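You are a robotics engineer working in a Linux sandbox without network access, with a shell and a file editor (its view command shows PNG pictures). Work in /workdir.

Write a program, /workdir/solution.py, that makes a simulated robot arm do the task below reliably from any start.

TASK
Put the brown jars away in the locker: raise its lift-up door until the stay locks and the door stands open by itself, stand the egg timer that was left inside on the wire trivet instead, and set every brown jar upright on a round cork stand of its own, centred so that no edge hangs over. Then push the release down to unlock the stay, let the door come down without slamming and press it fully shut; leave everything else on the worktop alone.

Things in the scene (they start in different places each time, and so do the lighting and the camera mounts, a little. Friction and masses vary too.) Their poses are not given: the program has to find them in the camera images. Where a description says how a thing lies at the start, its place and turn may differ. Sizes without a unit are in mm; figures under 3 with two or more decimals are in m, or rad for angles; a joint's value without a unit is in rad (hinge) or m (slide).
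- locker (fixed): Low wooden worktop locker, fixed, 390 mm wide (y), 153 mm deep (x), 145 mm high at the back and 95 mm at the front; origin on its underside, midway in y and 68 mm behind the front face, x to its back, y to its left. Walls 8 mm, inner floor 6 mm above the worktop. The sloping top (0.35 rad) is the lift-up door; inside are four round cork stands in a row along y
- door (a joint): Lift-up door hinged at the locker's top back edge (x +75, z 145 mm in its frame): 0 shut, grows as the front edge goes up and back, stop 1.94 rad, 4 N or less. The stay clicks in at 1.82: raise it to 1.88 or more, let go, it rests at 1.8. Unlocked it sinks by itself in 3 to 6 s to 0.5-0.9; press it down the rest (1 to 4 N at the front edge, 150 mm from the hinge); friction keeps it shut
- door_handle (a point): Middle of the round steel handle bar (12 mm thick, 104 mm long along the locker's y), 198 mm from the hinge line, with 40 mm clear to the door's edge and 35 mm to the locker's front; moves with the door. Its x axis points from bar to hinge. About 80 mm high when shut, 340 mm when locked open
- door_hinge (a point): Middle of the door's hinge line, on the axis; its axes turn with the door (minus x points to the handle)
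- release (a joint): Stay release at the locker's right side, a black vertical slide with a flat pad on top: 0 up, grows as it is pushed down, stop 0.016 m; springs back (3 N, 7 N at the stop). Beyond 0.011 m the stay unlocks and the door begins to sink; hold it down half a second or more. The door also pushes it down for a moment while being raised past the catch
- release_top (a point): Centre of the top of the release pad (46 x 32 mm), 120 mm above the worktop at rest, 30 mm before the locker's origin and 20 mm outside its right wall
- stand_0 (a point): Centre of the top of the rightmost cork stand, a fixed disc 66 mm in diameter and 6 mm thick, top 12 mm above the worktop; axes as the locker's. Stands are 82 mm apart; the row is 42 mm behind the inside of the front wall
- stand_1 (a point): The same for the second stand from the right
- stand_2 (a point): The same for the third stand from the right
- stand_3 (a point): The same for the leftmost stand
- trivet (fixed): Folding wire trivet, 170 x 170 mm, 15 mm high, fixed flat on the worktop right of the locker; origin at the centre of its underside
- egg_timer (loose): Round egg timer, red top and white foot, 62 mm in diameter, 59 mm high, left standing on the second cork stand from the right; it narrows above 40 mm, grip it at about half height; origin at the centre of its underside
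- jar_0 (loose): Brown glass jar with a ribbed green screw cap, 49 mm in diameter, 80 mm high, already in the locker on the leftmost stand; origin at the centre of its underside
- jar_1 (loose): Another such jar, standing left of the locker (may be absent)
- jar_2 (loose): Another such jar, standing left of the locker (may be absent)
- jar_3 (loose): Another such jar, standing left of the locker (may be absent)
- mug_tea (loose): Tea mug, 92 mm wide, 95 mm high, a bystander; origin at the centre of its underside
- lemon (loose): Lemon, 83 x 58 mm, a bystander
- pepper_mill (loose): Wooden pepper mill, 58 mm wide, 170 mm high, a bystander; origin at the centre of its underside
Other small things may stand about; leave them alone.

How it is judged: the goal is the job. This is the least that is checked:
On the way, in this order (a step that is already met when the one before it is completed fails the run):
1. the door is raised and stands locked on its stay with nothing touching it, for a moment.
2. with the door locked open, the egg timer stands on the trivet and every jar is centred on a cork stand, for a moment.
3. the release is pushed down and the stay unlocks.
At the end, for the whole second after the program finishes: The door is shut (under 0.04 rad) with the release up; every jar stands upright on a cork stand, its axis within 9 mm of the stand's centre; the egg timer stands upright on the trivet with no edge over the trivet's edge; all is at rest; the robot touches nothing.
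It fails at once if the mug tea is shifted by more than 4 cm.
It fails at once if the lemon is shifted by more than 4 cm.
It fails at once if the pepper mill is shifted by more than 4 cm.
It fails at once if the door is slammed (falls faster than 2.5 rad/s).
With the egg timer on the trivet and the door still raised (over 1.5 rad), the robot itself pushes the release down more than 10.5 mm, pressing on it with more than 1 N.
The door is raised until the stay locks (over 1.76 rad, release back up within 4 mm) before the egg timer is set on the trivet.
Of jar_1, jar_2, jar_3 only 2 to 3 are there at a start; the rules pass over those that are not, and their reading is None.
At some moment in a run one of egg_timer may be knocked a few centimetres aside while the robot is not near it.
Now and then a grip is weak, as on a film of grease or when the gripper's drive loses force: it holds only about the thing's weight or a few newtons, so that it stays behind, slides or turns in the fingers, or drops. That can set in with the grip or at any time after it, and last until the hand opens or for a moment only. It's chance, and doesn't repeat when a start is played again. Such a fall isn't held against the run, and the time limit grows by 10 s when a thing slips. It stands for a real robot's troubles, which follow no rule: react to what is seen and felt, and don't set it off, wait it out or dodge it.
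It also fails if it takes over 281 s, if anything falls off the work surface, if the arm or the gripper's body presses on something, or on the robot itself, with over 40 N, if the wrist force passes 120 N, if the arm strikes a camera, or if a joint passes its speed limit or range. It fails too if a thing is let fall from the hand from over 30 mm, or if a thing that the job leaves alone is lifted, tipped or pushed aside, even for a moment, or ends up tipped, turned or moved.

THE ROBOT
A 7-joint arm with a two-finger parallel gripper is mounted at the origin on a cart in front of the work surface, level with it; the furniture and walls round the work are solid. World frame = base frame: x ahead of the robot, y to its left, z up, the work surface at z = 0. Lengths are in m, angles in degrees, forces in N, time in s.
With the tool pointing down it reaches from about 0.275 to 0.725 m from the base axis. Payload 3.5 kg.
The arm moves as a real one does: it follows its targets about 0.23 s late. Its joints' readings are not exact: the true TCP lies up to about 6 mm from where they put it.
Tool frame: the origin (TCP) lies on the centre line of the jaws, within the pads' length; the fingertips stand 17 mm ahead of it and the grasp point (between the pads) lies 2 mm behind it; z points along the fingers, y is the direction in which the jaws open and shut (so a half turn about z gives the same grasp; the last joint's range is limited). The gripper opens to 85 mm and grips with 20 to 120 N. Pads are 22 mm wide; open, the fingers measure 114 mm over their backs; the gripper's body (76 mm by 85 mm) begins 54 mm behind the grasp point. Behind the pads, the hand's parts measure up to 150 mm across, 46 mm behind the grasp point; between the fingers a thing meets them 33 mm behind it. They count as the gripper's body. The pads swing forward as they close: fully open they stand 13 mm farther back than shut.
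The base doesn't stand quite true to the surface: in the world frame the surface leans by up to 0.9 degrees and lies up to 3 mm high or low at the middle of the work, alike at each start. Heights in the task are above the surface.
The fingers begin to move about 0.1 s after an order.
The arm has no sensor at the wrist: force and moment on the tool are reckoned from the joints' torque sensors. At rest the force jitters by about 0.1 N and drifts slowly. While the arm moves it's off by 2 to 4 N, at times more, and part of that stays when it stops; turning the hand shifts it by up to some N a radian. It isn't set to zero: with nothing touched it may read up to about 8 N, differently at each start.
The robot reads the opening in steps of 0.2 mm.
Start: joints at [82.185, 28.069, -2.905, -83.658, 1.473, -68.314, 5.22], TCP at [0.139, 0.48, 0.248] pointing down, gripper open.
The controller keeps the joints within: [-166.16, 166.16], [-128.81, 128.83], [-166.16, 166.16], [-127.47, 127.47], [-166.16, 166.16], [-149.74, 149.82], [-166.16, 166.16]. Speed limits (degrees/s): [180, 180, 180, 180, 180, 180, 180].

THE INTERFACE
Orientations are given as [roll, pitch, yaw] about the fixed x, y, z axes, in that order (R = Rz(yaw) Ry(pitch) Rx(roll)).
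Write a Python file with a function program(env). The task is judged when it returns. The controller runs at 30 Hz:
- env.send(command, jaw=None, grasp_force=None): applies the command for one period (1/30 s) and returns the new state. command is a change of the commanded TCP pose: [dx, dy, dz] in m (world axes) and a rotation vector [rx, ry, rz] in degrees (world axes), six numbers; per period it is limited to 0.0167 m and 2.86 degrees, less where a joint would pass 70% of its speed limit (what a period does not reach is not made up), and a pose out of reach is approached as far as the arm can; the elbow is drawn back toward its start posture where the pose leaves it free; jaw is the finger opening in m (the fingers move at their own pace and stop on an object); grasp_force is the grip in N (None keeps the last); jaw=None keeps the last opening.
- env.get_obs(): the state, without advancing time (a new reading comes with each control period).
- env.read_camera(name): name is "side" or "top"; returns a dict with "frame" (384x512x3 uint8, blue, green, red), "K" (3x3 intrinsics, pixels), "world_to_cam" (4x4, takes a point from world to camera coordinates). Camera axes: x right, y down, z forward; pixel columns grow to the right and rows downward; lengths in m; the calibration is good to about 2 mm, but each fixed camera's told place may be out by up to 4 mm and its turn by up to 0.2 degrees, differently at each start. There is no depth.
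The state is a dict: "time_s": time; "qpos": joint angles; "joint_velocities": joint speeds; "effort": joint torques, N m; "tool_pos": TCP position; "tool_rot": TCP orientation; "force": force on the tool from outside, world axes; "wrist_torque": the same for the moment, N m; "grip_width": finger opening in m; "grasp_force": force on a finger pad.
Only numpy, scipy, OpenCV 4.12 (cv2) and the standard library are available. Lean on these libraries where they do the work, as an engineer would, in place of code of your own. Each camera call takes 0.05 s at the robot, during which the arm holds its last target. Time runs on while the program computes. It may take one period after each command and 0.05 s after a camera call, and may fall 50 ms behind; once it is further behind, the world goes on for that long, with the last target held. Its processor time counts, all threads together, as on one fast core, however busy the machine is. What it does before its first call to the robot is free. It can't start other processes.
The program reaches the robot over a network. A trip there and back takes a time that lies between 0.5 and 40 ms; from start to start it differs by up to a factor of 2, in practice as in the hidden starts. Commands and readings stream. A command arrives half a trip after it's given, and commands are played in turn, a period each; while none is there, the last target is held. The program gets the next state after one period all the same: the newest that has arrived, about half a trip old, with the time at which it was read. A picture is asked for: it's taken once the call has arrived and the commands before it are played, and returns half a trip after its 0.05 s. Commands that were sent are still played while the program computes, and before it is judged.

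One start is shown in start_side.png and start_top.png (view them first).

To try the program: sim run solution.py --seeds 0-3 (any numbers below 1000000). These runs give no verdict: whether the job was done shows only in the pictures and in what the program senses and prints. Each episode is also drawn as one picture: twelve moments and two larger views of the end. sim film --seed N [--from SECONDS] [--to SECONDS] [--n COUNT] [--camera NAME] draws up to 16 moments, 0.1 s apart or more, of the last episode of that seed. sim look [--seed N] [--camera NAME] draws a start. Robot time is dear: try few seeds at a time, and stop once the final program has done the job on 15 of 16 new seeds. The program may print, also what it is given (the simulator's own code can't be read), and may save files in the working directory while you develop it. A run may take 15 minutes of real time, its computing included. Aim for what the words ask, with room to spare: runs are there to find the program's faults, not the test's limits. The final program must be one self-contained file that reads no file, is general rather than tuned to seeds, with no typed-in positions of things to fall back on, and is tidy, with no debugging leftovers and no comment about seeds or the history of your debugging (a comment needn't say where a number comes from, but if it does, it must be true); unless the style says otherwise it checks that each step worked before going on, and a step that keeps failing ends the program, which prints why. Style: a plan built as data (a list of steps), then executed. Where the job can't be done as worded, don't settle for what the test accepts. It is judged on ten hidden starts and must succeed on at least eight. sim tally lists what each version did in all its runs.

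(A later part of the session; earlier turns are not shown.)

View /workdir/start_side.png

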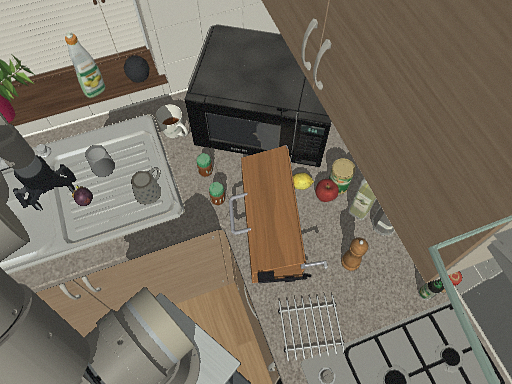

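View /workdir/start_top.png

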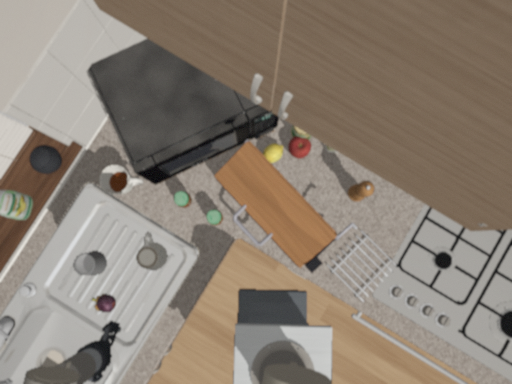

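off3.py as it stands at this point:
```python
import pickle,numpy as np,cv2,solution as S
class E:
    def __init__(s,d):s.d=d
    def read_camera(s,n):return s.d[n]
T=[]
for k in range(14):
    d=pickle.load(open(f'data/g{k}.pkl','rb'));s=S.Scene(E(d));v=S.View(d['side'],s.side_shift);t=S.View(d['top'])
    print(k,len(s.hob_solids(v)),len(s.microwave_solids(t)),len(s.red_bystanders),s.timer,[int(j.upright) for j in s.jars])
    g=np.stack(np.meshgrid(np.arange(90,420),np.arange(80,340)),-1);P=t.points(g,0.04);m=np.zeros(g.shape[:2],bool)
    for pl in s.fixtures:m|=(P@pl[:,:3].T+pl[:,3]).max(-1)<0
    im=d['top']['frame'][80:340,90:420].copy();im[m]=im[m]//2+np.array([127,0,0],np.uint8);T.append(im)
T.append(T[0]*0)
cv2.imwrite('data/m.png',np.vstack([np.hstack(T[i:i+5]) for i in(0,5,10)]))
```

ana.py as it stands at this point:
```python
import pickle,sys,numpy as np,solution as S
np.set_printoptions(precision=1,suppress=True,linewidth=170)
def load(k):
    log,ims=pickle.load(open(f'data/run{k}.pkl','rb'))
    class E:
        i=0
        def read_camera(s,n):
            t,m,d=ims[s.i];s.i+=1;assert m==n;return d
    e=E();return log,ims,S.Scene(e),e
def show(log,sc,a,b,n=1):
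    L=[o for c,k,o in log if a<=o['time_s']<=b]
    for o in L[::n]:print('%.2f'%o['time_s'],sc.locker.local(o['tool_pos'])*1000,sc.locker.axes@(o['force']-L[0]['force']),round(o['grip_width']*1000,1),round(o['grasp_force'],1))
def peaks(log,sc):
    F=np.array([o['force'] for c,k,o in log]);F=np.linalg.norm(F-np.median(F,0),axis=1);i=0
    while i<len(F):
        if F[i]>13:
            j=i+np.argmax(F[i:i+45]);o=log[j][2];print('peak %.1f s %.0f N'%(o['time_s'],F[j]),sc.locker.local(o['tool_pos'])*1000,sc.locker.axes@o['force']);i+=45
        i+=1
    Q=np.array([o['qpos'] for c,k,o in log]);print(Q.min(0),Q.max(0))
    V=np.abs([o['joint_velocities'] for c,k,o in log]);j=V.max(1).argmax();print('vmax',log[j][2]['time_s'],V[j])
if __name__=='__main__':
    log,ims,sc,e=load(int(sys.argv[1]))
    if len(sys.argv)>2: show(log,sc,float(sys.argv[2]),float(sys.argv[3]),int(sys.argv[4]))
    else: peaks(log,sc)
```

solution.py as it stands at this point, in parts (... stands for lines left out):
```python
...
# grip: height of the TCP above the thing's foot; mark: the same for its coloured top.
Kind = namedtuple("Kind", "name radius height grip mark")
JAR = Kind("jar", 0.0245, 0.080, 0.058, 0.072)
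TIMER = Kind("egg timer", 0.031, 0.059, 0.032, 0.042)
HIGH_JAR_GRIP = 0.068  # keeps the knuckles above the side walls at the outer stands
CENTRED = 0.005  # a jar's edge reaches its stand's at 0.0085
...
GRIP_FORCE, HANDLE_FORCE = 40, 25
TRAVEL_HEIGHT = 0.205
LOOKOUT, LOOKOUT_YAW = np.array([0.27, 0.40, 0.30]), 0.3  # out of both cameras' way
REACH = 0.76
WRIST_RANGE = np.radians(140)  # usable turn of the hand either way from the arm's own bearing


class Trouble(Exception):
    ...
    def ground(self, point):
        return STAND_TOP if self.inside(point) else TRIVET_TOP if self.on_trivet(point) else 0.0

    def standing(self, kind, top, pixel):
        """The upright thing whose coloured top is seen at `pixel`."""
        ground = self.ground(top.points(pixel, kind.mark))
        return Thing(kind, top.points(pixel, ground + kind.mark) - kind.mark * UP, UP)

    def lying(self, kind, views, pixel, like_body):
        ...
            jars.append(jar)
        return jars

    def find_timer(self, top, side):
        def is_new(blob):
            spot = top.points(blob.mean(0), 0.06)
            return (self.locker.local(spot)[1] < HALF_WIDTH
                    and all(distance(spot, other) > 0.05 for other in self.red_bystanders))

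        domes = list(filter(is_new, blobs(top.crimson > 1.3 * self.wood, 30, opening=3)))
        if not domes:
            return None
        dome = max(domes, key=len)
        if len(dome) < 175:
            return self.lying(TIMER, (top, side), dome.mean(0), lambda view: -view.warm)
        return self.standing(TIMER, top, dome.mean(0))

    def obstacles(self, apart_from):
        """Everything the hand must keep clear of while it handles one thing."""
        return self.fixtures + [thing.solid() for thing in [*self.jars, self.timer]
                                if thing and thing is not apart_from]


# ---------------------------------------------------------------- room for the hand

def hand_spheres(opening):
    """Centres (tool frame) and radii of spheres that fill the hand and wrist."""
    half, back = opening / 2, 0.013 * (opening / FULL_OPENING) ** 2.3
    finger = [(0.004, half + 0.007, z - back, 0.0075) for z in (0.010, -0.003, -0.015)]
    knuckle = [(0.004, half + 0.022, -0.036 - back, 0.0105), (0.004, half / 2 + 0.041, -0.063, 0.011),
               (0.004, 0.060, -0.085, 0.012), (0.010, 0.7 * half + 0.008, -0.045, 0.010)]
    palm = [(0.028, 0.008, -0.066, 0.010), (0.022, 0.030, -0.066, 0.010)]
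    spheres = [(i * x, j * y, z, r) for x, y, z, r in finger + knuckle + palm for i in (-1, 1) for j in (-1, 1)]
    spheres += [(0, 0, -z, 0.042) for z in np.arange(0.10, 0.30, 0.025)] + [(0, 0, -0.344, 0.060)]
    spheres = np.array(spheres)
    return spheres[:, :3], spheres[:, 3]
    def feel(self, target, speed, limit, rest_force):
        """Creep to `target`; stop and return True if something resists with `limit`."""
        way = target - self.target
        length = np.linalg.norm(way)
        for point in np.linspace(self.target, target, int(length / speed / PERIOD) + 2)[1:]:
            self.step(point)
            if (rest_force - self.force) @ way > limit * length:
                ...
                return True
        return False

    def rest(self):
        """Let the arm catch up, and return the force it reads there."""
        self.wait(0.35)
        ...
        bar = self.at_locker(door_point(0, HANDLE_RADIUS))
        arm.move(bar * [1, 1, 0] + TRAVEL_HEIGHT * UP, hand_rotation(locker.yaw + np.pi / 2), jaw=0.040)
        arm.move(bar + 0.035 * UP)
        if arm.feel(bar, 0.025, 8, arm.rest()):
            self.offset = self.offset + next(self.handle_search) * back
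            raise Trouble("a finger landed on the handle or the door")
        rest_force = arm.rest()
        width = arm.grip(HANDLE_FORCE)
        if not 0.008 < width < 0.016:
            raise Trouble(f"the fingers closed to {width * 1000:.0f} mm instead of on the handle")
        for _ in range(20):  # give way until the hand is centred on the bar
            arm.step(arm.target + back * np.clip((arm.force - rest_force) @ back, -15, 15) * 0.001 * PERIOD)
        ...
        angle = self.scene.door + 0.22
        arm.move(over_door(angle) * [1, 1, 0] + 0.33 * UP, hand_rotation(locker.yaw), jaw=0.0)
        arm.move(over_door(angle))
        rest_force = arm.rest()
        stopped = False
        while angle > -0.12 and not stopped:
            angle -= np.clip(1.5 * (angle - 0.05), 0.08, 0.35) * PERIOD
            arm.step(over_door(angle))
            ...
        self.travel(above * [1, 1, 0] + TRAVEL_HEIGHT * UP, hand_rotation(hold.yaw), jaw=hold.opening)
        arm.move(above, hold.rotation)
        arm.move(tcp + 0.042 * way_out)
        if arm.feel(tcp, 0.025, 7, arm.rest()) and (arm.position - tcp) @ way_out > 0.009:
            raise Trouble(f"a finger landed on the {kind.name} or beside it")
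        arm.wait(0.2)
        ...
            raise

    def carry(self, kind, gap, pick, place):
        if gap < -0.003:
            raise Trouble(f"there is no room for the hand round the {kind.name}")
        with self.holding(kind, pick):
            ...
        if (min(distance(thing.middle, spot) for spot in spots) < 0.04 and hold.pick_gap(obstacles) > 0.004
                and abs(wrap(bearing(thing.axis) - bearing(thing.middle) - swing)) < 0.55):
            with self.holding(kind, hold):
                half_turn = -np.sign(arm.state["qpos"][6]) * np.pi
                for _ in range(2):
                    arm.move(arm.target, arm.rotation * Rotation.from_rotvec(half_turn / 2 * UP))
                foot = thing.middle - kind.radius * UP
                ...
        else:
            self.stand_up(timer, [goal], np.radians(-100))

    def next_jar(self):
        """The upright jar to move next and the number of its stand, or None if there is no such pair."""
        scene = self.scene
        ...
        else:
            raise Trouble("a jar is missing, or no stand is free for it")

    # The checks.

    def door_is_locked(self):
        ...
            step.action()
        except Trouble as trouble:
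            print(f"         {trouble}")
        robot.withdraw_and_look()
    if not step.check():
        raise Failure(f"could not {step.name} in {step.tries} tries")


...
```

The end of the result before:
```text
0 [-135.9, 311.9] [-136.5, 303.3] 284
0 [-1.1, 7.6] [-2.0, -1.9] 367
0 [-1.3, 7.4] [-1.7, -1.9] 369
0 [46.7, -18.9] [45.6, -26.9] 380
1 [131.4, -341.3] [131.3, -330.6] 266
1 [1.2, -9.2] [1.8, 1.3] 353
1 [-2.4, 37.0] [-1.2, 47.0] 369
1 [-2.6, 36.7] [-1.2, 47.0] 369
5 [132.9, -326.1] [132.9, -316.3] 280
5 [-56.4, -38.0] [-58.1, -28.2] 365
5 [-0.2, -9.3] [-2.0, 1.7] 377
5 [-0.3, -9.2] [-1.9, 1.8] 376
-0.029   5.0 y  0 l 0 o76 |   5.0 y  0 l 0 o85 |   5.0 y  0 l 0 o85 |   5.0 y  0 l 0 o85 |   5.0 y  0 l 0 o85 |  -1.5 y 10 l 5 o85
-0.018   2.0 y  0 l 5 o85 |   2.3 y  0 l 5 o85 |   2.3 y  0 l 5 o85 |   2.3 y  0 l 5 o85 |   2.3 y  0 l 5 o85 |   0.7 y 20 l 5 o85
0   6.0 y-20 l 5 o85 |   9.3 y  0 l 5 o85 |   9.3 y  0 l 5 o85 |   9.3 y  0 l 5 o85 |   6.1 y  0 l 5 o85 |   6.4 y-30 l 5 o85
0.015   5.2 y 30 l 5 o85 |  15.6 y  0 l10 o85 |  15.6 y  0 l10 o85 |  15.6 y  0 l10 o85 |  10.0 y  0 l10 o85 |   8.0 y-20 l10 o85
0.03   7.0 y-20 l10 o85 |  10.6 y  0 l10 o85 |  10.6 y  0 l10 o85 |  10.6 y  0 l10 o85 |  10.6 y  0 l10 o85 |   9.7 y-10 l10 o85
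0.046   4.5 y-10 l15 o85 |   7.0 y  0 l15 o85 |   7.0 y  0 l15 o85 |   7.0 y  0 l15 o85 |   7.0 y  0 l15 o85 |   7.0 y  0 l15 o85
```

```bash
cd /workdir; python3 - <<'E'
s=open('solution.py').read()
def rep(a,b):
    global s
    assert s.count(a)==1,a
    s=s.replace(a,b)
def span(a,b,new):
    global s
    assert s.count(a)==1,a
    i=s.index(a);j=s.index(b,i);s=s[:i]+new+s[j:]
rep("0.059, 0.032, 0.042","0.059, 0.034, 0.042")
rep('''    def standing(self, kind, top, pixel):''','''    def standing(self, kind, view, pixel):''')
rep('''        ground = self.ground(top.points(pixel, kind.mark))
        return Thing(kind, top.points(''','''        ground = self.ground(view.points(pixel, kind.mark))
        return Thing(kind, view.points(''')
span("    def find_timer(","    def obstacles(",'''    def find_timer(self, top, side):
        def domes(view):
            return blobs(view.crimson > 1.3 * self.wood, 30, opening=3)

        def is_new(dome):
            spot = top.points(dome.mean(0), 0.06)
            return (self.locker.local(spot)[1] < HALF_WIDTH
                    and all(distance(spot, other) > 0.05 for other in self.red_bystanders))

        dome = max(filter(is_new, domes(top)), key=len, default=None)
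        if dome is None:
            return None
        if len(dome) < 175:
            return self.lying(TIMER, (top, side), dome.mean(0), lambda view: -view.warm)
        timer = self.standing(TIMER, top, dome.mean(0))
        if self.locker.local(timer.foot)[1] < -0.25:  # round the trivet the side camera is the more exact
            for dome in domes(side):
                closer_look = self.standing(TIMER, side, dome.mean(0))
                if distance(closer_look.foot, timer.foot) < 0.02:
                    return closer_look
        return timer

    def summary(self):
        offsets = [min(distance(jar.foot, stand) for stand in self.stands) for jar in self.jars]
        jars = [f"{offset * 1000:.1f} mm" if jar.upright else "fallen"
                for jar, offset in zip(self.jars, offsets) if self.inside(jar.foot) or not jar.upright]
        timer = ("not seen" if self.timer is None else "fallen" if not self.timer.upright else
                 f"{distance(self.timer.foot, self.trivet.origin) * 1000:.0f} mm from the trivet's centre")
        return f"door {self.door:.2f} rad; timer {timer}; jars off their stands' centres: {', '.join(jars) or '-'}"

''')
rep('''    def rest(self):''','''    def approach(self, target, way_out, beyond=0.0):
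        """Feel the way in to `target` or a little `beyond`, more slowly at the end."""
        rest_force = self.rest()
        near = target + 0.008 * way_out
        if (self.target - near) @ way_out > 0 and self.feel(near, 0.022, 6, rest_force):
            return True
        return self.feel(target - beyond * way_out, 0.012, 6, rest_force)

    def rest(self):''')
rep("        length = np.linalg.norm(way)\n","        length = np.linalg.norm(way)\n")
rep("if arm.feel(tcp, 0.025, 7, arm.rest()) and","if arm.approach(tcp, way_out) and")
rep("if arm.feel(bar, 0.025, 8, arm.rest()):","if arm.approach(bar, UP):")
rep('''        rest_force = arm.rest()
        if arm.target[2] < tcp[2] + 0.008 or not arm.feel(tcp + 0.008 * UP, 0.022, 6, rest_force):
            arm.feel(tcp - 0.012 * UP, 0.012, 6, rest_force)
''','''        arm.approach(tcp, UP, beyond=0.009)
''')
rep('''                half_turn = -np.sign(arm.state["qpos"][6]) * np.pi
''','''                arm.move((thing.middle + self.offset) * [1, 1, 0] + TRAVEL_HEIGHT * UP)
                half_turn = -np.sign(arm.state["qpos"][6]) * np.pi
''')
rep("        if gap < -0.003:","        if gap < LEAST_GAP:")
rep("REACH = 0.76\n","REACH = 0.76\nLEAST_GAP = -0.003  # the hand's model is generous, and the last of each approach is felt\n")
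span("    def next_jar(self):","    # The checks.",'''    def jar_moves(self):
        """Pairs of an upright jar that is not yet centred and a free stand, the most pressing first."""
        scene = self.scene
        stowed = self.stowed_jars()
        loose = [jar for jar in scene.jars if jar.upright and all(jar is not other for other in stowed)]
        pairs = [(jar, stand) for jar in loose for stand in range(len(STANDS))
                 if gap_round(scene.obstacles(apart_from=jar), scene.stands[stand] + 0.02 * UP, JAR.radius) > 0.006]
        # Jars inside go to the nearest stand; those outside fill the row from the left.
        return sorted(pairs, key=lambda pair: distance(pair[0].foot, scene.stands[pair[1]])
                      - (1 if scene.inside(pair[0].foot) else 0.1 * pair[1]))

    def stow_jar(self):
        scene = self.scene
        for jar, stand in self.jar_moves():
            goal = scene.stands[stand]
            gap, pick, place = plan_transfer(scene, jar, goal, HIGH_JAR_GRIP if stand in (0, 3) else JAR.grip)
            if gap >= LEAST_GAP:
                self.carry(JAR, gap, pick, place)
                # The jaws centre the jar one way; the other way it keeps the error made in picking it up.
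                self.last_placing = goal, np.eye(2) - np.outer(heading(place.yaw)[:2], heading(pick.yaw)[:2])
                return
        fallen = [jar for jar in scene.jars if not jar.upright]
        if not fallen:
            raise Trouble("a jar is not to be seen, or there is no room to move it")
        before_locker = scene.locker.world([[x, y, 0] for y in (0.12, 0.15, 0.09) for x in (-0.15, -0.18)])
        jar = min(fallen, key=lambda jar: distance(jar.middle, before_locker[0]))
        self.stand_up(jar, before_locker, np.radians(110))

''')
rep("        robot.withdraw_and_look()\n","        robot.withdraw_and_look()\n        print(f\"         {robot.scene.summary()}\")\n")
open('solution.py','w').write(s)
E
python3 off3.py | head -3; python3 - <<'E'
from ana import *
for k in (0,4,5):
    log,ims,sc,e=load(k)
    while e.i<len(ims): sc.look();print(k,sc.summary())
E
sed -n '215,800p' solution.py; awk 'length>120' solution.py
```

```text
0 8 1 3 None [1, 1, 1]
1 6 1 3 None [1, 1, 1]
2 7 1 3 None [1, 1]
0 door 1.86 rad; timer 340 mm from the trivet's centre; jars off their stands' centres: 0.9 mm
0 door 1.86 rad; timer 3 mm from the trivet's centre; jars off their stands' centres: 0.9 mm
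0 door 1.86 rad; timer 3 mm from the trivet's centre; jars off their stands' centres: 1.0 mm, 1.3 mm
0 door 1.86 rad; timer 53 mm from the trivet's centre; jars off their stands' centres: 0.8 mm, 1.1 mm, 2.6 mm
0 door 1.86 rad; timer 53 mm from the trivet's centre; jars off their stands' centres: 0.8 mm, 1.5 mm, 2.5 mm, 1.4 mm
0 door 1.86 rad; timer 3 mm from the trivet's centre; jars off their stands' centres: 0.8 mm, 1.2 mm, 2.6 mm, 1.4 mm
0 door 0.87 rad; timer 3 mm from the trivet's centre; jars off their stands' centres: -
0 door 0.84 rad; timer 3 mm from the trivet's centre; jars off their stands' centres: -
0 door 0.84 rad; timer 3 mm from the trivet's centre; jars off their stands' centres: -
0 door 0.00 rad; timer 3 mm from the trivet's centre; jars off their stands' centres: -
4 door 0.87 rad; timer not seen; jars off their stands' centres: -
4 door 0.84 rad; timer not seen; jars off their stands' centres: -
4 door 0.84 rad; timer not seen; jars off their stands' centres: -
4 door 1.83 rad; timer 366 mm from the trivet's centre; jars off their stands' centres: 3.4 mm
4 door 1.83 rad; timer 316 mm from the trivet's centre; jars off their stands' centres: 3.4 mm, fallen, fallen
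4 door 1.83 rad; timer 316 mm from the trivet's centre; jars off their stands' centres: 3.4 mm, fallen
4 door 1.83 rad; timer 316 mm from the trivet's centre; jars off their stands' centres: 3.4 mm
5 door 1.86 rad; timer 352 mm from the trivet's centre; jars off their stands' centres: 2.4 mm
5 door 1.86 rad; timer 65 mm from the trivet's centre; jars off their stands' centres: 2.4 mm
5 door 1.86 rad; timer 3 mm from the trivet's centre; jars off their stands' centres: 2.4 mm
5 door 1.86 rad; timer 3 mm from the trivet's centre; jars off their stands' centres: 2.4 mm, fallen
5 door 1.86 rad; timer 3 mm from the trivet's centre; jars off their stands' centres: 2.6 mm, fallen
5 door 1.86 rad; timer 3 mm from the trivet's centre; jars off their stands' centres: 2.4 mm, fallen, 2.3 mm
5 door 1.86 rad; timer 3 mm from the trivet's centre; jars off their stands' centres: 2.4 mm, fallen, 2.6 mm
5 door 1.86 rad; timer 3 mm from the trivet's centre; jars off their stands' centres: 2.4 mm, 2.7 mm, fallen
5 door 1.86 rad; timer 3 mm from the trivet's centre; jars off their stands' centres: 2.4 mm, 2.6 mm
5 door 1.86 rad; timer 3 mm from the trivet's centre; jars off their stands' centres: 2.4 mm, 2.7 mm, 2.2 mm
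    matches = []
    for turn in np.radians(np.arange(0, 180, 3)):
        across, along = x * np.cos(turn) + y * np.sin(turn), y * np.cos(turn) - x * np.sin(turn)
        inside = (abs(across) < 4 * TRIVET_WIRE_PITCH) & (abs(along) < TRIVET_HALF)
        pattern = -np.cos(2 * np.pi * across / TRIVET_WIRE_PITCH) * inside
        scores = cv2.filter2D(wires, -1, pattern / abs(pattern).sum(), borderType=cv2.BORDER_CONSTANT)
        _, score, _, (column, row) = cv2.minMaxLoc(scores)
        matches.append((score, *ground[row, column, :2], locker.yaw + turn))
    score, *pose = max(matches)
    if score < 0.04:
        raise Failure("the trivet is not to be seen")
    return Frame(*pose)


def solid(points):
    """The bounding planes of the points' convex hull."""
    return np.unique(ConvexHull(points).equations.round(6), axis=0)


def column(outline, height):
    """A solid that stands on the worktop."""
    return solid([[x, y, z] for x, y in np.asarray(outline)[:, :2] for z in (-0.1, height)])


def post(centre, radius, height):
    return column([centre + radius * heading(a) for a in np.arange(12) * np.pi / 6], height)


class Thing(namedtuple("Thing", "kind foot axis")):
    """A jar or the timer: the centre of its underside and the direction from there to its top."""

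    @property
    def upright(self):
        return self.axis[2] > 0.5

    @property
    def middle(self):
        return self.foot + self.axis * self.kind.height / 2

    def solid(self):
        radius, height = self.kind.radius, self.kind.height
        if self.upright:
            return post(self.foot, radius, self.foot[2] + height)
        return column([self.foot + along * self.axis + aside * np.cross(UP, self.axis)
                       for along in (0, height) for aside in (-radius, radius)], self.foot[2] + radius)


class Scene:
    """What the cameras tell: the fixed things, found once, and the latest state of the rest."""

    def __init__(self, env):
        self.env = env
        top, side_shot = View(env.read_camera("top")), env.read_camera("side")
        pose = fit_locker(top, guess_locker(top))
        self.locker = Frame(*pose)
        self.side_shift = np.append((fit_locker(View(side_shot), pose) - pose)[:2], 0)
        side = View(side_shot, self.side_shift)
        self.trivet = find_trivet(side, self.locker)
        self.stands = self.locker.world(STANDS)
        self.wood = np.median(top.red[top.hull_mask(self.locker.world(LID_OUTLINE))])
        # The timer is still hidden, so whatever is red now is a bystander.
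        red = (top.red > 1.35 * self.wood) | (top.crimson > self.wood)
        self.red_bystanders = [top.points(blob.mean(0), 0.06) for blob in blobs(red, 60, opening=5)]
        self.fixtures = (self.locker_solids() + self.microwave_solids(top) + self.hob_solids(side)
                         + [post(centre, 0.055, 0.10) for centre in self.red_bystanders])
        self.look()

    def locker_solids(self):
        """The walls, the release and the door locked open."""
        def block(xs, ys, tops):
            return [[x, y, z] for x, top in zip(xs, tops) for y in ys for z in (-0.1, top)]

        ends, slope = (-HALF_WIDTH, HALF_WIDTH), (FRONT_HEIGHT, BACK_HEIGHT)
        skins = [0.006 * sign * door_normal(DOOR_LOCKED) for sign in (-1, 1)]
        handle = np.array([door_point(DOOR_LOCKED, radius, y)
                           for radius in (DOOR_LENGTH, HANDLE_RADIUS + 0.006) for y in (-0.058, 0.058)])
        parts = [block((FRONT, FRONT + WALL), ends, (FRONT_HEIGHT,) * 2),
                 block((BACK - WALL, BACK), ends, (BACK_HEIGHT,) * 2),
                 block((FRONT, BACK), (HALF_WIDTH - WALL, HALF_WIDTH), slope),
                 block((FRONT, BACK), (WALL - HALF_WIDTH, -HALF_WIDTH), slope),
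                 block((-0.053, BACK), (-0.231, -HALF_WIDTH), (RELEASE_TOP[2],) * 2),
                 np.vstack([door_corners(DOOR_LOCKED) + skin for skin in skins]),
                 np.vstack([handle + skin for skin in skins])]
        return [solid(self.locker.world(part)) for part in parts]

    def microwave_solids(self, top):
        """Large black regions beyond the locker's left end are taken to be tall."""
        outlines = [top.points(blob, 0.0) for blob in blobs(top.black(0.12), 400, opening=3)]
        return [column(outline[ConvexHull(outline[:, :2]).vertices], 0.30) for outline in outlines
                if np.all(self.locker.local(outline.mean(0))[:2] > [-0.2, HALF_WIDTH])]

    def hob_solids(self, side):
        """The hob's black pan supports reach up beside the trivet."""
        cell = 0.02
        spots = side.points(np.argwhere(side.black(0.25))[:, ::-1], 0.04)
        near = (abs(self.trivet.local(spots)[:, :2]).max(1) < 0.13) & (self.locker.local(spots)[:, 1] < -0.28)
        cells, counts = np.unique(np.round(spots[near] / cell), axis=0, return_counts=True)
        return [post(centre, 0.6 * cell, 0.05) for centre in cells[counts > 5] * cell]

    def look(self):
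        top = View(self.env.read_camera("top"))
        side = View(self.env.read_camera("side"), self.side_shift)
        self.door = self.door_angle((top, side))
        self.jars = self.find_jars(top, side)
        self.timer = self.find_timer(top, side)

    def door_angle(self, views):
        """The angle at which the door best covers the wood seen outside the locker's body."""
        angles = np.arange(0, 1.95, 0.03)
        body = self.locker.world(np.vstack([LID_OUTLINE, LID_OUTLINE * [1, 1, 0]]))
        doors = [self.locker.world(door_corners(angle)) for angle in angles]
        scores = np.zeros(len(angles))
        for view in views:
            wood = np.where((view.red > 0.68 * self.wood) & (view.red < 1.6 * self.wood), 1, -1)
            wood[view.hull_mask(body)] = 0
            scores += [wood[view.hull_mask(door)].sum() for door in doors]
        return angles[np.argmax(scores)]

    def inside(self, point):
        x, y, _ = self.locker.local(point)
        return FRONT < x < BACK and abs(y) < HALF_WIDTH

    def on_trivet(self, point, margin=0.0):
        return abs(self.trivet.local(point)[:2]).max() < TRIVET_HALF - margin

    def ground(self, point):
        return STAND_TOP if self.inside(point) else TRIVET_TOP if self.on_trivet(point) else 0.0

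    def standing(self, kind, view, pixel):
        """The upright thing whose coloured top is seen at `pixel`."""
        ground = self.ground(view.points(pixel, kind.mark))
        return Thing(kind, view.points(pixel, ground + kind.mark) - kind.mark * UP, UP)

    def lying(self, kind, views, pixel, like_body):
        """The fallen thing whose coloured top is seen at `pixel`; its body shows which way it points."""
        top = views[0]
        mark = top.points(pixel, self.ground(top.points(pixel, kind.radius)) + kind.radius)
        body = np.array([[-along, aside, 0] for along in np.linspace(0.018, kind.mark - 0.004, 10)
                         for aside in np.linspace(-0.9, 0.9, 9) * kind.radius])
        yaws = np.radians(np.arange(0, 360, 3))
        bodies = np.array([Frame(*mark[:2], yaw).world(body) for yaw in yaws]) + mark[2] * UP
        scores = sum(sample(like_body(view), view.pixels(bodies)).mean(1) for view in views)
        weights = np.maximum(scores - scores.max() + 0.2 * np.ptp(scores), 0)
        axis = heading(bearing([weights @ np.cos(yaws), weights @ np.sin(yaws)]))
        return Thing(kind, mark - (kind.mark - 0.002) * axis, axis)

    def find_jars(self, top, side):
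        def like_glass(view):  # a redder brown than the wood, with the label's white marks filled in
            return cv2.morphologyEx(np.clip(view.red / self.wood - 1.05, 0, 0.25), cv2.MORPH_CLOSE, np.ones((5, 5)))

        jars = []
        for cap in blobs(top.green > 0.3 * self.wood, 30):
            jar = self.standing(JAR, top, cap.mean(0))
            if np.hypot(*jar.foot[:2]) > REACH or self.locker.local(jar.foot)[0] > BACK:
                continue
            if len(cap) < 125 or sample(side.green, side.pixels([jar.foot + JAR.mark * UP]))[0] < 0.3 * self.wood:
                jar = self.lying(JAR, (top, side), cap.mean(0), like_glass)
            jars.append(jar)
        return jars

    def find_timer(self, top, side):
        def domes(view):
            return blobs(view.crimson > 1.3 * self.wood, 30, opening=3)

        def is_new(dome):
            spot = top.points(dome.mean(0), 0.06)
            return (self.locker.local(spot)[1] < HALF_WIDTH
                    and all(distance(spot, other) > 0.05 for other in self.red_bystanders))

        dome = max(filter(is_new, domes(top)), key=len, default=None)
        if dome is None:
            return None
        if len(dome) < 175:
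            return self.lying(TIMER, (top, side), dome.mean(0), lambda view: -view.warm)
        timer = self.standing(TIMER, top, dome.mean(0))
        if self.locker.local(timer.foot)[1] < -0.25:  # round the trivet the side camera is the more exact
            for dome in domes(side):
                closer_look = self.standing(TIMER, side, dome.mean(0))
                if distance(closer_look.foot, timer.foot) < 0.02:
                    return closer_look
        return timer

    def summary(self):
        offsets = [min(distance(jar.foot, stand) for stand in self.stands) for jar in self.jars]
        jars = [f"{offset * 1000:.1f} mm" if jar.upright else "fallen"
                for jar, offset in zip(self.jars, offsets) if self.inside(jar.foot) or not jar.upright]
        timer = ("not seen" if self.timer is None else "fallen" if not self.timer.upright else
                 f"{distance(self.timer.foot, self.trivet.origin) * 1000:.0f} mm from the trivet's centre")
        return f"door {self.door:.2f} rad; timer {timer}; jars off their stands' centres: {', '.join(jars) or '-'}"

    def obstacles(self, apart_from):
        """Everything the hand must keep clear of while it handles one thing."""
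        return self.fixtures + [thing.solid() for thing in [*self.jars, self.timer]
                                if thing and thing is not apart_from]


# ---------------------------------------------------------------- room for the hand

def hand_spheres(opening):
    """Centres (tool frame) and radii of spheres that fill the hand and wrist."""
    half, back = opening / 2, 0.013 * (opening / FULL_OPENING) ** 2.3
    finger = [(0.004, half + 0.007, z - back, 0.0075) for z in (0.010, -0.003, -0.015)]
    knuckle = [(0.004, half + 0.022, -0.036 - back, 0.0105), (0.004, half / 2 + 0.041, -0.063, 0.011),
               (0.004, 0.060, -0.085, 0.012), (0.010, 0.7 * half + 0.008, -0.045, 0.010)]
    palm = [(0.028, 0.008, -0.066, 0.010), (0.022, 0.030, -0.066, 0.010)]
    spheres = [(i * x, j * y, z, r) for x, y, z, r in finger + knuckle + palm for i in (-1, 1) for j in (-1, 1)]
    spheres += [(0, 0, -z, 0.042) for z in np.arange(0.10, 0.30, 0.025)] + [(0, 0, -0.344, 0.060)]
    spheres = np.array(spheres)
    return spheres[:, :3], spheres[:, 3]


def gap_round(obstacles, centres, radii):
    """The least gap between some spheres and the obstacles."""
    return min(((centres @ planes[:, :3].T + planes[:, 3]).max(-1) - radii).min() for planes in obstacles)


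def clearance(obstacles, tcp, rotation, opening, way_out):
    """The least gap round the hand at `tcp` and as it withdraws along `way_out`."""
    centres, radii = hand_spheres(opening)
    path = tcp + np.arange(0, 0.13, 0.03)[:, None, None] * way_out
    return gap_round(obstacles, path + rotation.apply(centres), radii)


class Hold(namedtuple("Hold", "tcp yaw lean opening")):
    """A pose of the hand round a thing, and how far the jaws open there."""

    @property
    def rotation(self):
        return hand_rotation(self.yaw, self.lean)

    def pick_gap(self, obstacles):
        return clearance(obstacles, self.tcp, self.rotation, self.opening, self.rotation.apply(-UP))

    def place_gap(self, obstacles):
        return clearance(obstacles, self.tcp, self.rotation, self.opening, UP)


def openings_for(kind):
    return min(2 * kind.radius + 0.026, FULL_OPENING), 2 * kind.radius + 0.014


def plan_transfer(scene, thing, goal, grip):
    """Holds to pick an upright thing and stand it at `goal`, with no more lean than room demands."""
    obstacles = scene.obstacles(apart_from=thing)
    yaws = scene.locker.yaw + np.radians(np.arange(-60, 120, 10))
< truncated lines 276-301 >
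...nd lay it as nearly like `laid` as the wrist allows."""
    obstacles = scene.obstacles(apart_from=thing)
    turn = wrap(bearing(laid.axis) - bearing(thing.axis))
    across, end_to_end = openings_for(thing.kind), [FULL_OPENING]
    options = []
    for quarter, openings, doubt in [(0, across, 0), (2, across, 0), (1, end_to_end, 0.004), (3, end_to_end, 0.004)]:
        yaw = wrap(bearing(thing.axis) + quarter * np.pi / 2)
        if abs(yaw - bearing(thing.middle)) > WRIST_RANGE:
            continue
        new_yaw = np.clip(yaw + turn, *(bearing(laid.middle) + np.array([-WRIST_RANGE, WRIST_RANGE])))
        for lean in np.radians(np.arange(-25, 26, 5)):
            for opening in openings:
                pick = Hold(thing.middle + 0.004 * UP, yaw, lean, opening)
                place = Hold(laid.middle + 0.004 * UP, new_yaw, lean, opening)
                gap = min(pick.pick_gap(obstacles), place.place_gap(obstacles))
                score = min(gap, 0.008) + 0.1 * opening - doubt - 0.003 * (abs(lean) + abs(yaw + turn - new_yaw))
                options.append((score, gap, pick, place))
    return max(options, key=lambda option: option[0])[1:]


# ---------------------------------------------------------------- moving

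class Arm:
    """Cartesian moves that watch the force on the tool and the thing in the fingers."""

    def __init__(self, env):
        self.env = env
        self.state = env.get_obs()
        self.held_width = None
        self.weak_periods = 0
        self.usual_force = self.force
        self.synchronise()

    @property
    def position(self):
        return np.array(self.state["tool_pos"])

    @property
    def force(self):
        return np.array(self.state["force"])

    @property
    def width(self):
        return self.state["grip_width"]

    def synchronise(self):
        """At rest and touching nothing, the target is where the arm is."""
        self.target = self.position
        self.rotation = Rotation.from_euler("xyz", self.state["tool_rot"], degrees=True)

    def step(self, target=None, rotation=None, **gripper):
        target = self.target if target is None else target
        rotation = self.rotation if rotation is None else rotation
        turn = (rotation * self.rotation.inv()).as_rotvec(degrees=True)
        self.state = self.env.send(np.append(target - self.target, turn), **gripper)
        self.target, self.rotation = target, rotation
        self.usual_force = self.usual_force + 0.05 * np.clip(self.force - self.usual_force, -5, 5)
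        if self.held_width and self.width < 0.5 * self.held_width:
            self.held_width = None
            raise Trouble("it slipped out of the fingers")
        self.weak_periods = self.weak_periods + 1 if self.state["grasp_force"] < GRIP_FORCE / 4 else 0

    def wait(self, seconds, **gripper):
        for _ in range(round(seconds / PERIOD)):
            self.step(**gripper)

    def move(self, target, rotation=None, guarded=True, lifting=False, **gripper):
        """A smooth straight move. If `guarded` it stops at a bump, if `lifting` when the grip weakens."""
        start, start_rotation = self.target, self.rotation
        turn = np.zeros(3) if rotation is None else (rotation * start_rotation.inv()).as_rotvec()
        length = np.linalg.norm(target - start)
        seconds = max(length / 0.25, np.linalg.norm(turn) / 0.7, 2.3 * np.sqrt(length), 0.2)
        for share in (1 - np.cos(np.linspace(0, np.pi, round(seconds / PERIOD) + 1)[1:])) / 2:
            self.step(start + share * (target - start), Rotation.from_rotvec(share * turn) * start_rotation, **gripper)
            if guarded and np.linalg.norm(self.force - self.usual_force) > 20:
                self.halt()
                raise Trouble("the hand bumped into something")
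            if lifting and self.weak_periods >= 2:
                self.halt()
                raise Trouble("the grip went weak")

    def halt(self):
        """Take back what the arm still lags behind its target."""
        stop = self.position
        while (length := np.linalg.norm(stop - self.target)) > 1e-6:
            self.step(self.target + (stop - self.target) * min(1, 0.012 / length))

    def feel(self, target, speed, limit, rest_force):
        """Creep to `target`; stop and return True if something resists with `limit`."""
        way = target - self.target
        length = np.linalg.norm(way)
        for point in np.linspace(self.target, target, int(length / speed / PERIOD) + 2)[1:]:
            self.step(point)
            if (rest_force - self.force) @ way > limit * length:
                self.halt()
                return True
        return False

    def approach(self, target, way_out, beyond=0.0):
        """Feel the way in to `target` or a little `beyond`, more slowly at the end."""
        rest_force = self.rest()
        near = target + 0.008 * way_out
        if (self.target - near) @ way_out > 0 and self.feel(near, 0.022, 6, rest_force):
            return True
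        return self.feel(target - beyond * way_out, 0.012, 6, rest_force)

    def rest(self):
        """Let the arm catch up, and return the force it reads there."""
        self.wait(0.35)
        return self.force

    def grip(self, force):
        """Close the fingers and return the opening at which they stop."""
        self.wait(0.3, jaw=0.0, grasp_force=force)
        for _ in range(12):
            before = self.width
            self.wait(0.1)
            if abs(self.width - before) < 0.0003:
                break
        return self.width

    def let_go(self, opening):
        self.held_width = None
        self.wait(0.5, jaw=opening)


# ---------------------------------------------------------------- the actions

class Robot:
    """The actions and checks that the plan is made of."""

    def __init__(self, env):
        self.scene = Scene(env)
        self.arm = Arm(env)
        # What to add to a point seen by the top camera to get the arm's reading of it.
        self.offset = self.scene.side_shift / 2
        self.offset_covariance = 0.004 ** 2 * np.eye(2)
        self.last_placing = None
        self.handle_search = cycle([0.008, -0.016, 0.008])
        self.door_known_shut = True

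    def at_locker(self, point):
        return self.scene.locker.world(point) + self.offset

    def learn_offset(self, sensitivity, error, noise):
        """Kalman update from an `error` that is `sensitivity` times the offset's own error."""
        spread = self.offset_covariance
        gain = spread @ sensitivity.T @ np.linalg.inv(
            sensitivity @ spread @ sensitivity.T + noise ** 2 * np.eye(len(error)))
        self.offset = self.offset - np.append(gain @ error, 0)
        self.offset_covariance = spread - gain @ sensitivity @ spread + 0.001 ** 2 * np.eye(2)

    def learn_from_placing(self):
        """Correct the offset by how far the jar just set down is seen to have missed."""
        if self.last_placing and self.scene.jars:
            goal, sensitivity = self.last_placing
            jar = min(self.scene.jars, key=lambda jar: distance(jar.foot, goal))
            if jar.upright and distance(jar.foot, goal) < 0.015:
                self.learn_offset(sensitivity, (jar.foot - goal)[:2], 0.0015)
        self.last_placing = None

    def travel(self, target, rotation, **gripper):
        """Move above the things, round the open door's right end if that lies between."""
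        start, end = self.scene.locker.local([self.arm.target, target])
        beyond = min(start, end, key=lambda point: point[1])
        if beyond[1] < -0.22 < max(start[1], end[1]):
            corners = [(-0.008, -0.29)] + ([(beyond[0], -0.30)] if beyond[1] > -0.30 else [])
            for x, y in corners if end[1] < start[1] else corners[::-1]:
                self.arm.move(self.at_locker([x, y, TRAVEL_HEIGHT]), **gripper)
        self.arm.move(target, rotation, **gripper)

    def withdraw_and_look(self):
        arm = self.arm
        if arm.held_width:
            raise Failure("the thing in the fingers could not be set down")
        if arm.target[2] < TRAVEL_HEIGHT - 0.01:
            way_out = arm.rotation.apply(-UP)
            arm.move(arm.target + way_out * (TRAVEL_HEIGHT - arm.target[2]) / way_out[2], guarded=False)
        if arm.rotation.apply(-UP)[2] < 0.95:
            arm.move(arm.target, hand_rotation(bearing(arm.rotation.apply([0, -1, 0])) - np.pi / 2))
        self.travel(LOOKOUT, hand_rotation(LOOKOUT_YAW))
        arm.wait(0.4)
        self.scene.look()
        arm.wait(0.1)
        arm.synchronise()
        self.learn_from_placing()

    def watch_door_settle(self):
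        for _ in range(10):
            before = self.scene.door
            self.arm.wait(0.7)
            self.scene.look()
            if abs(self.scene.door - before) < 0.02:
                return

    # The door.

    def grip_handle(self):
        """Take the shut door's handle from above; return the force read before touching it."""
        arm, locker = self.arm, self.scene.locker
        back = locker.axes[0]
        bar = self.at_locker(door_point(0, HANDLE_RADIUS))
        arm.move(bar * [1, 1, 0] + TRAVEL_HEIGHT * UP, hand_rotation(locker.yaw + np.pi / 2), jaw=0.040)
        arm.move(bar + 0.035 * UP)
        if arm.approach(bar, UP):
            self.offset = self.offset + next(self.handle_search) * back
            raise Trouble("a finger landed on the handle or the door")
        rest_force = arm.rest()
        width = arm.grip(HANDLE_FORCE)
        if not 0.008 < width < 0.016:
            raise Trouble(f"the fingers closed to {width * 1000:.0f} mm instead of on the handle")
        for _ in range(20):  # give way until the hand is centred on the bar
            arm.step(arm.target + back * np.clip((arm.force - rest_force) @ back, -15, 15) * 0.001 * PERIOD)
        self.learn_offset(back[None, :2], np.array([(bar - arm.position) @ back]), 0.0015)
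        arm.held_width = width
        return rest_force

    def swing_door_up(self, rest_force):
        """Follow the handle's arc to near the door's stop, giving way across the arc."""
        arm, locker = self.arm, self.scene.locker
        angle, speed = 0.0, 0.0
        drift = arm.target - locker.world(door_point(0, HANDLE_RADIUS))
        while angle < DOOR_RAISED:
            speed = min(speed + 0.6 * PERIOD, 0.4, 0.1 + 1.5 * max(DOOR_LOCKED - angle, 0))
            angle += speed * PERIOD
            force, tangent = arm.force - rest_force, door_normal(angle) @ locker.axes
            across = force - (force @ tangent) * tangent
            drift = drift + np.clip(across - np.clip(across, -3, 3), -20, 20) * 0.0006 * PERIOD
            # The hand leans toward the robot as it rises, away from the wall cupboard.
            lean = Rotation.from_rotvec(-0.14 * angle * locker.axes[1])
            arm.step(locker.world(door_point(angle, HANDLE_RADIUS)) + drift,
                     lean * hand_rotation(locker.yaw + np.pi / 2))
            if -force @ tangent > (14 if angle > DOOR_LOCKED + 0.07 else 25):
                arm.halt()
                break
        arm.wait(0.3)

    def raise_door(self):
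        arm = self.arm
        if not self.door_known_shut:  # only then is the handle's place known well enough
            self.press_door()
            arm.move(arm.target * [1, 1, 0] + TRAVEL_HEIGHT * UP)
        try:
            rest_force = self.grip_handle()
            self.door_known_shut = False
            self.swing_door_up(rest_force)
        finally:
            high = arm.target[2] > 0.3
            arm.let_go(0.07 if high else 0.04)
            arm.move(arm.target + arm.rotation.apply(-0.06 * UP), guarded=False)
            if high:
                arm.move(arm.target - 0.12 * self.scene.locker.axes[0])

    def push_release(self):
        """Press with shut fingers, the hand leaning outward so that the door sinks past it."""
        arm, locker = self.arm, self.scene.locker
        rotation = Rotation.from_rotvec(0.25 * locker.axes[1]) * hand_rotation(locker.yaw + np.pi / 2, 0.44)
        pad = self.at_locker(RELEASE_TOP) + rotation.apply(-FINGERTIP * UP) + 0.005 * UP
        arm.move(self.at_locker([-0.10, -0.10, TRAVEL_HEIGHT]), hand_rotation(locker.yaw + np.pi / 2), jaw=0.0)
        arm.move(pad + 0.05 * UP, rotation)
        arm.move(pad + 0.012 * UP)
        bottomed = arm.feel(pad - (RELEASE_TRAVEL + 0.012) * UP, 0.012, 12, arm.rest())
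        arm.wait(1.0)
        arm.move(self.at_locker([-0.03, -0.24, 0.33]), guarded=False)
        arm.move(self.at_locker([-0.10, -0.10, 0.35]), hand_rotation(locker.yaw + 1.0))
        if not bottomed:
            raise Trouble("the release's stop was not felt")

    def press_door(self):
        """Push the door down along its arc with shut fingers, beside the handle, to its stop."""
        arm, locker = self.arm, self.scene.locker
        self.watch_door_settle()
        if self.scene.door > 1.2:
            raise Trouble("the door has not come down")

        def over_door(angle):
            return self.at_locker(door_point(angle, 0.130, -0.11) + (FINGERTIP + 0.008) * UP)

        angle = self.scene.door + 0.22
        arm.move(over_door(angle) * [1, 1, 0] + 0.33 * UP, hand_rotation(locker.yaw), jaw=0.0)
        arm.move(over_door(angle))
        rest_force = arm.rest()
        stopped = False
        while angle > -0.12 and not stopped:
            angle -= np.clip(1.5 * (angle - 0.05), 0.08, 0.35) * PERIOD
            arm.step(over_door(angle))
            stopped = (arm.force - rest_force)[2] > 12
        arm.halt()
        arm.wait(0.3)
        self.door_known_shut = stopped and angle < 0.08
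        arm.move(arm.target + 0.08 * UP, guarded=False)
        if not self.door_known_shut:
            raise Trouble("the door was not felt to meet the locker")

    # The loose things.

    def pick_up(self, kind, hold):
        arm = self.arm
        tcp, way_out = hold.tcp + self.offset, hold.rotation.apply(-UP)
        above = tcp + way_out * min((TRAVEL_HEIGHT - tcp[2]) / way_out[2], 0.19)
        self.travel(above * [1, 1, 0] + TRAVEL_HEIGHT * UP, hand_rotation(hold.yaw), jaw=hold.opening)
        arm.move(above, hold.rotation)
        arm.move(tcp + 0.042 * way_out)
        if arm.approach(tcp, way_out) and (arm.position - tcp) @ way_out > 0.009:
            raise Trouble(f"a finger landed on the {kind.name} or beside it")
        arm.wait(0.2)
        width = arm.grip(GRIP_FORCE)
        if not 2 * kind.radius - 0.010 < width < max(2 * kind.radius, kind.height) + 0.004:
            arm.let_go(hold.opening)
            raise Trouble(f"the fingers closed to {width * 1000:.0f} mm instead of on the {kind.name}")
        arm.held_width = width
        arm.move(above, guarded=False, lifting=True)

    def set_down(self, tcp, rotation, opening):
        """Lower the thing until it is felt to stand, allowing for its having slid in the fingers."""
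        arm = self.arm
```

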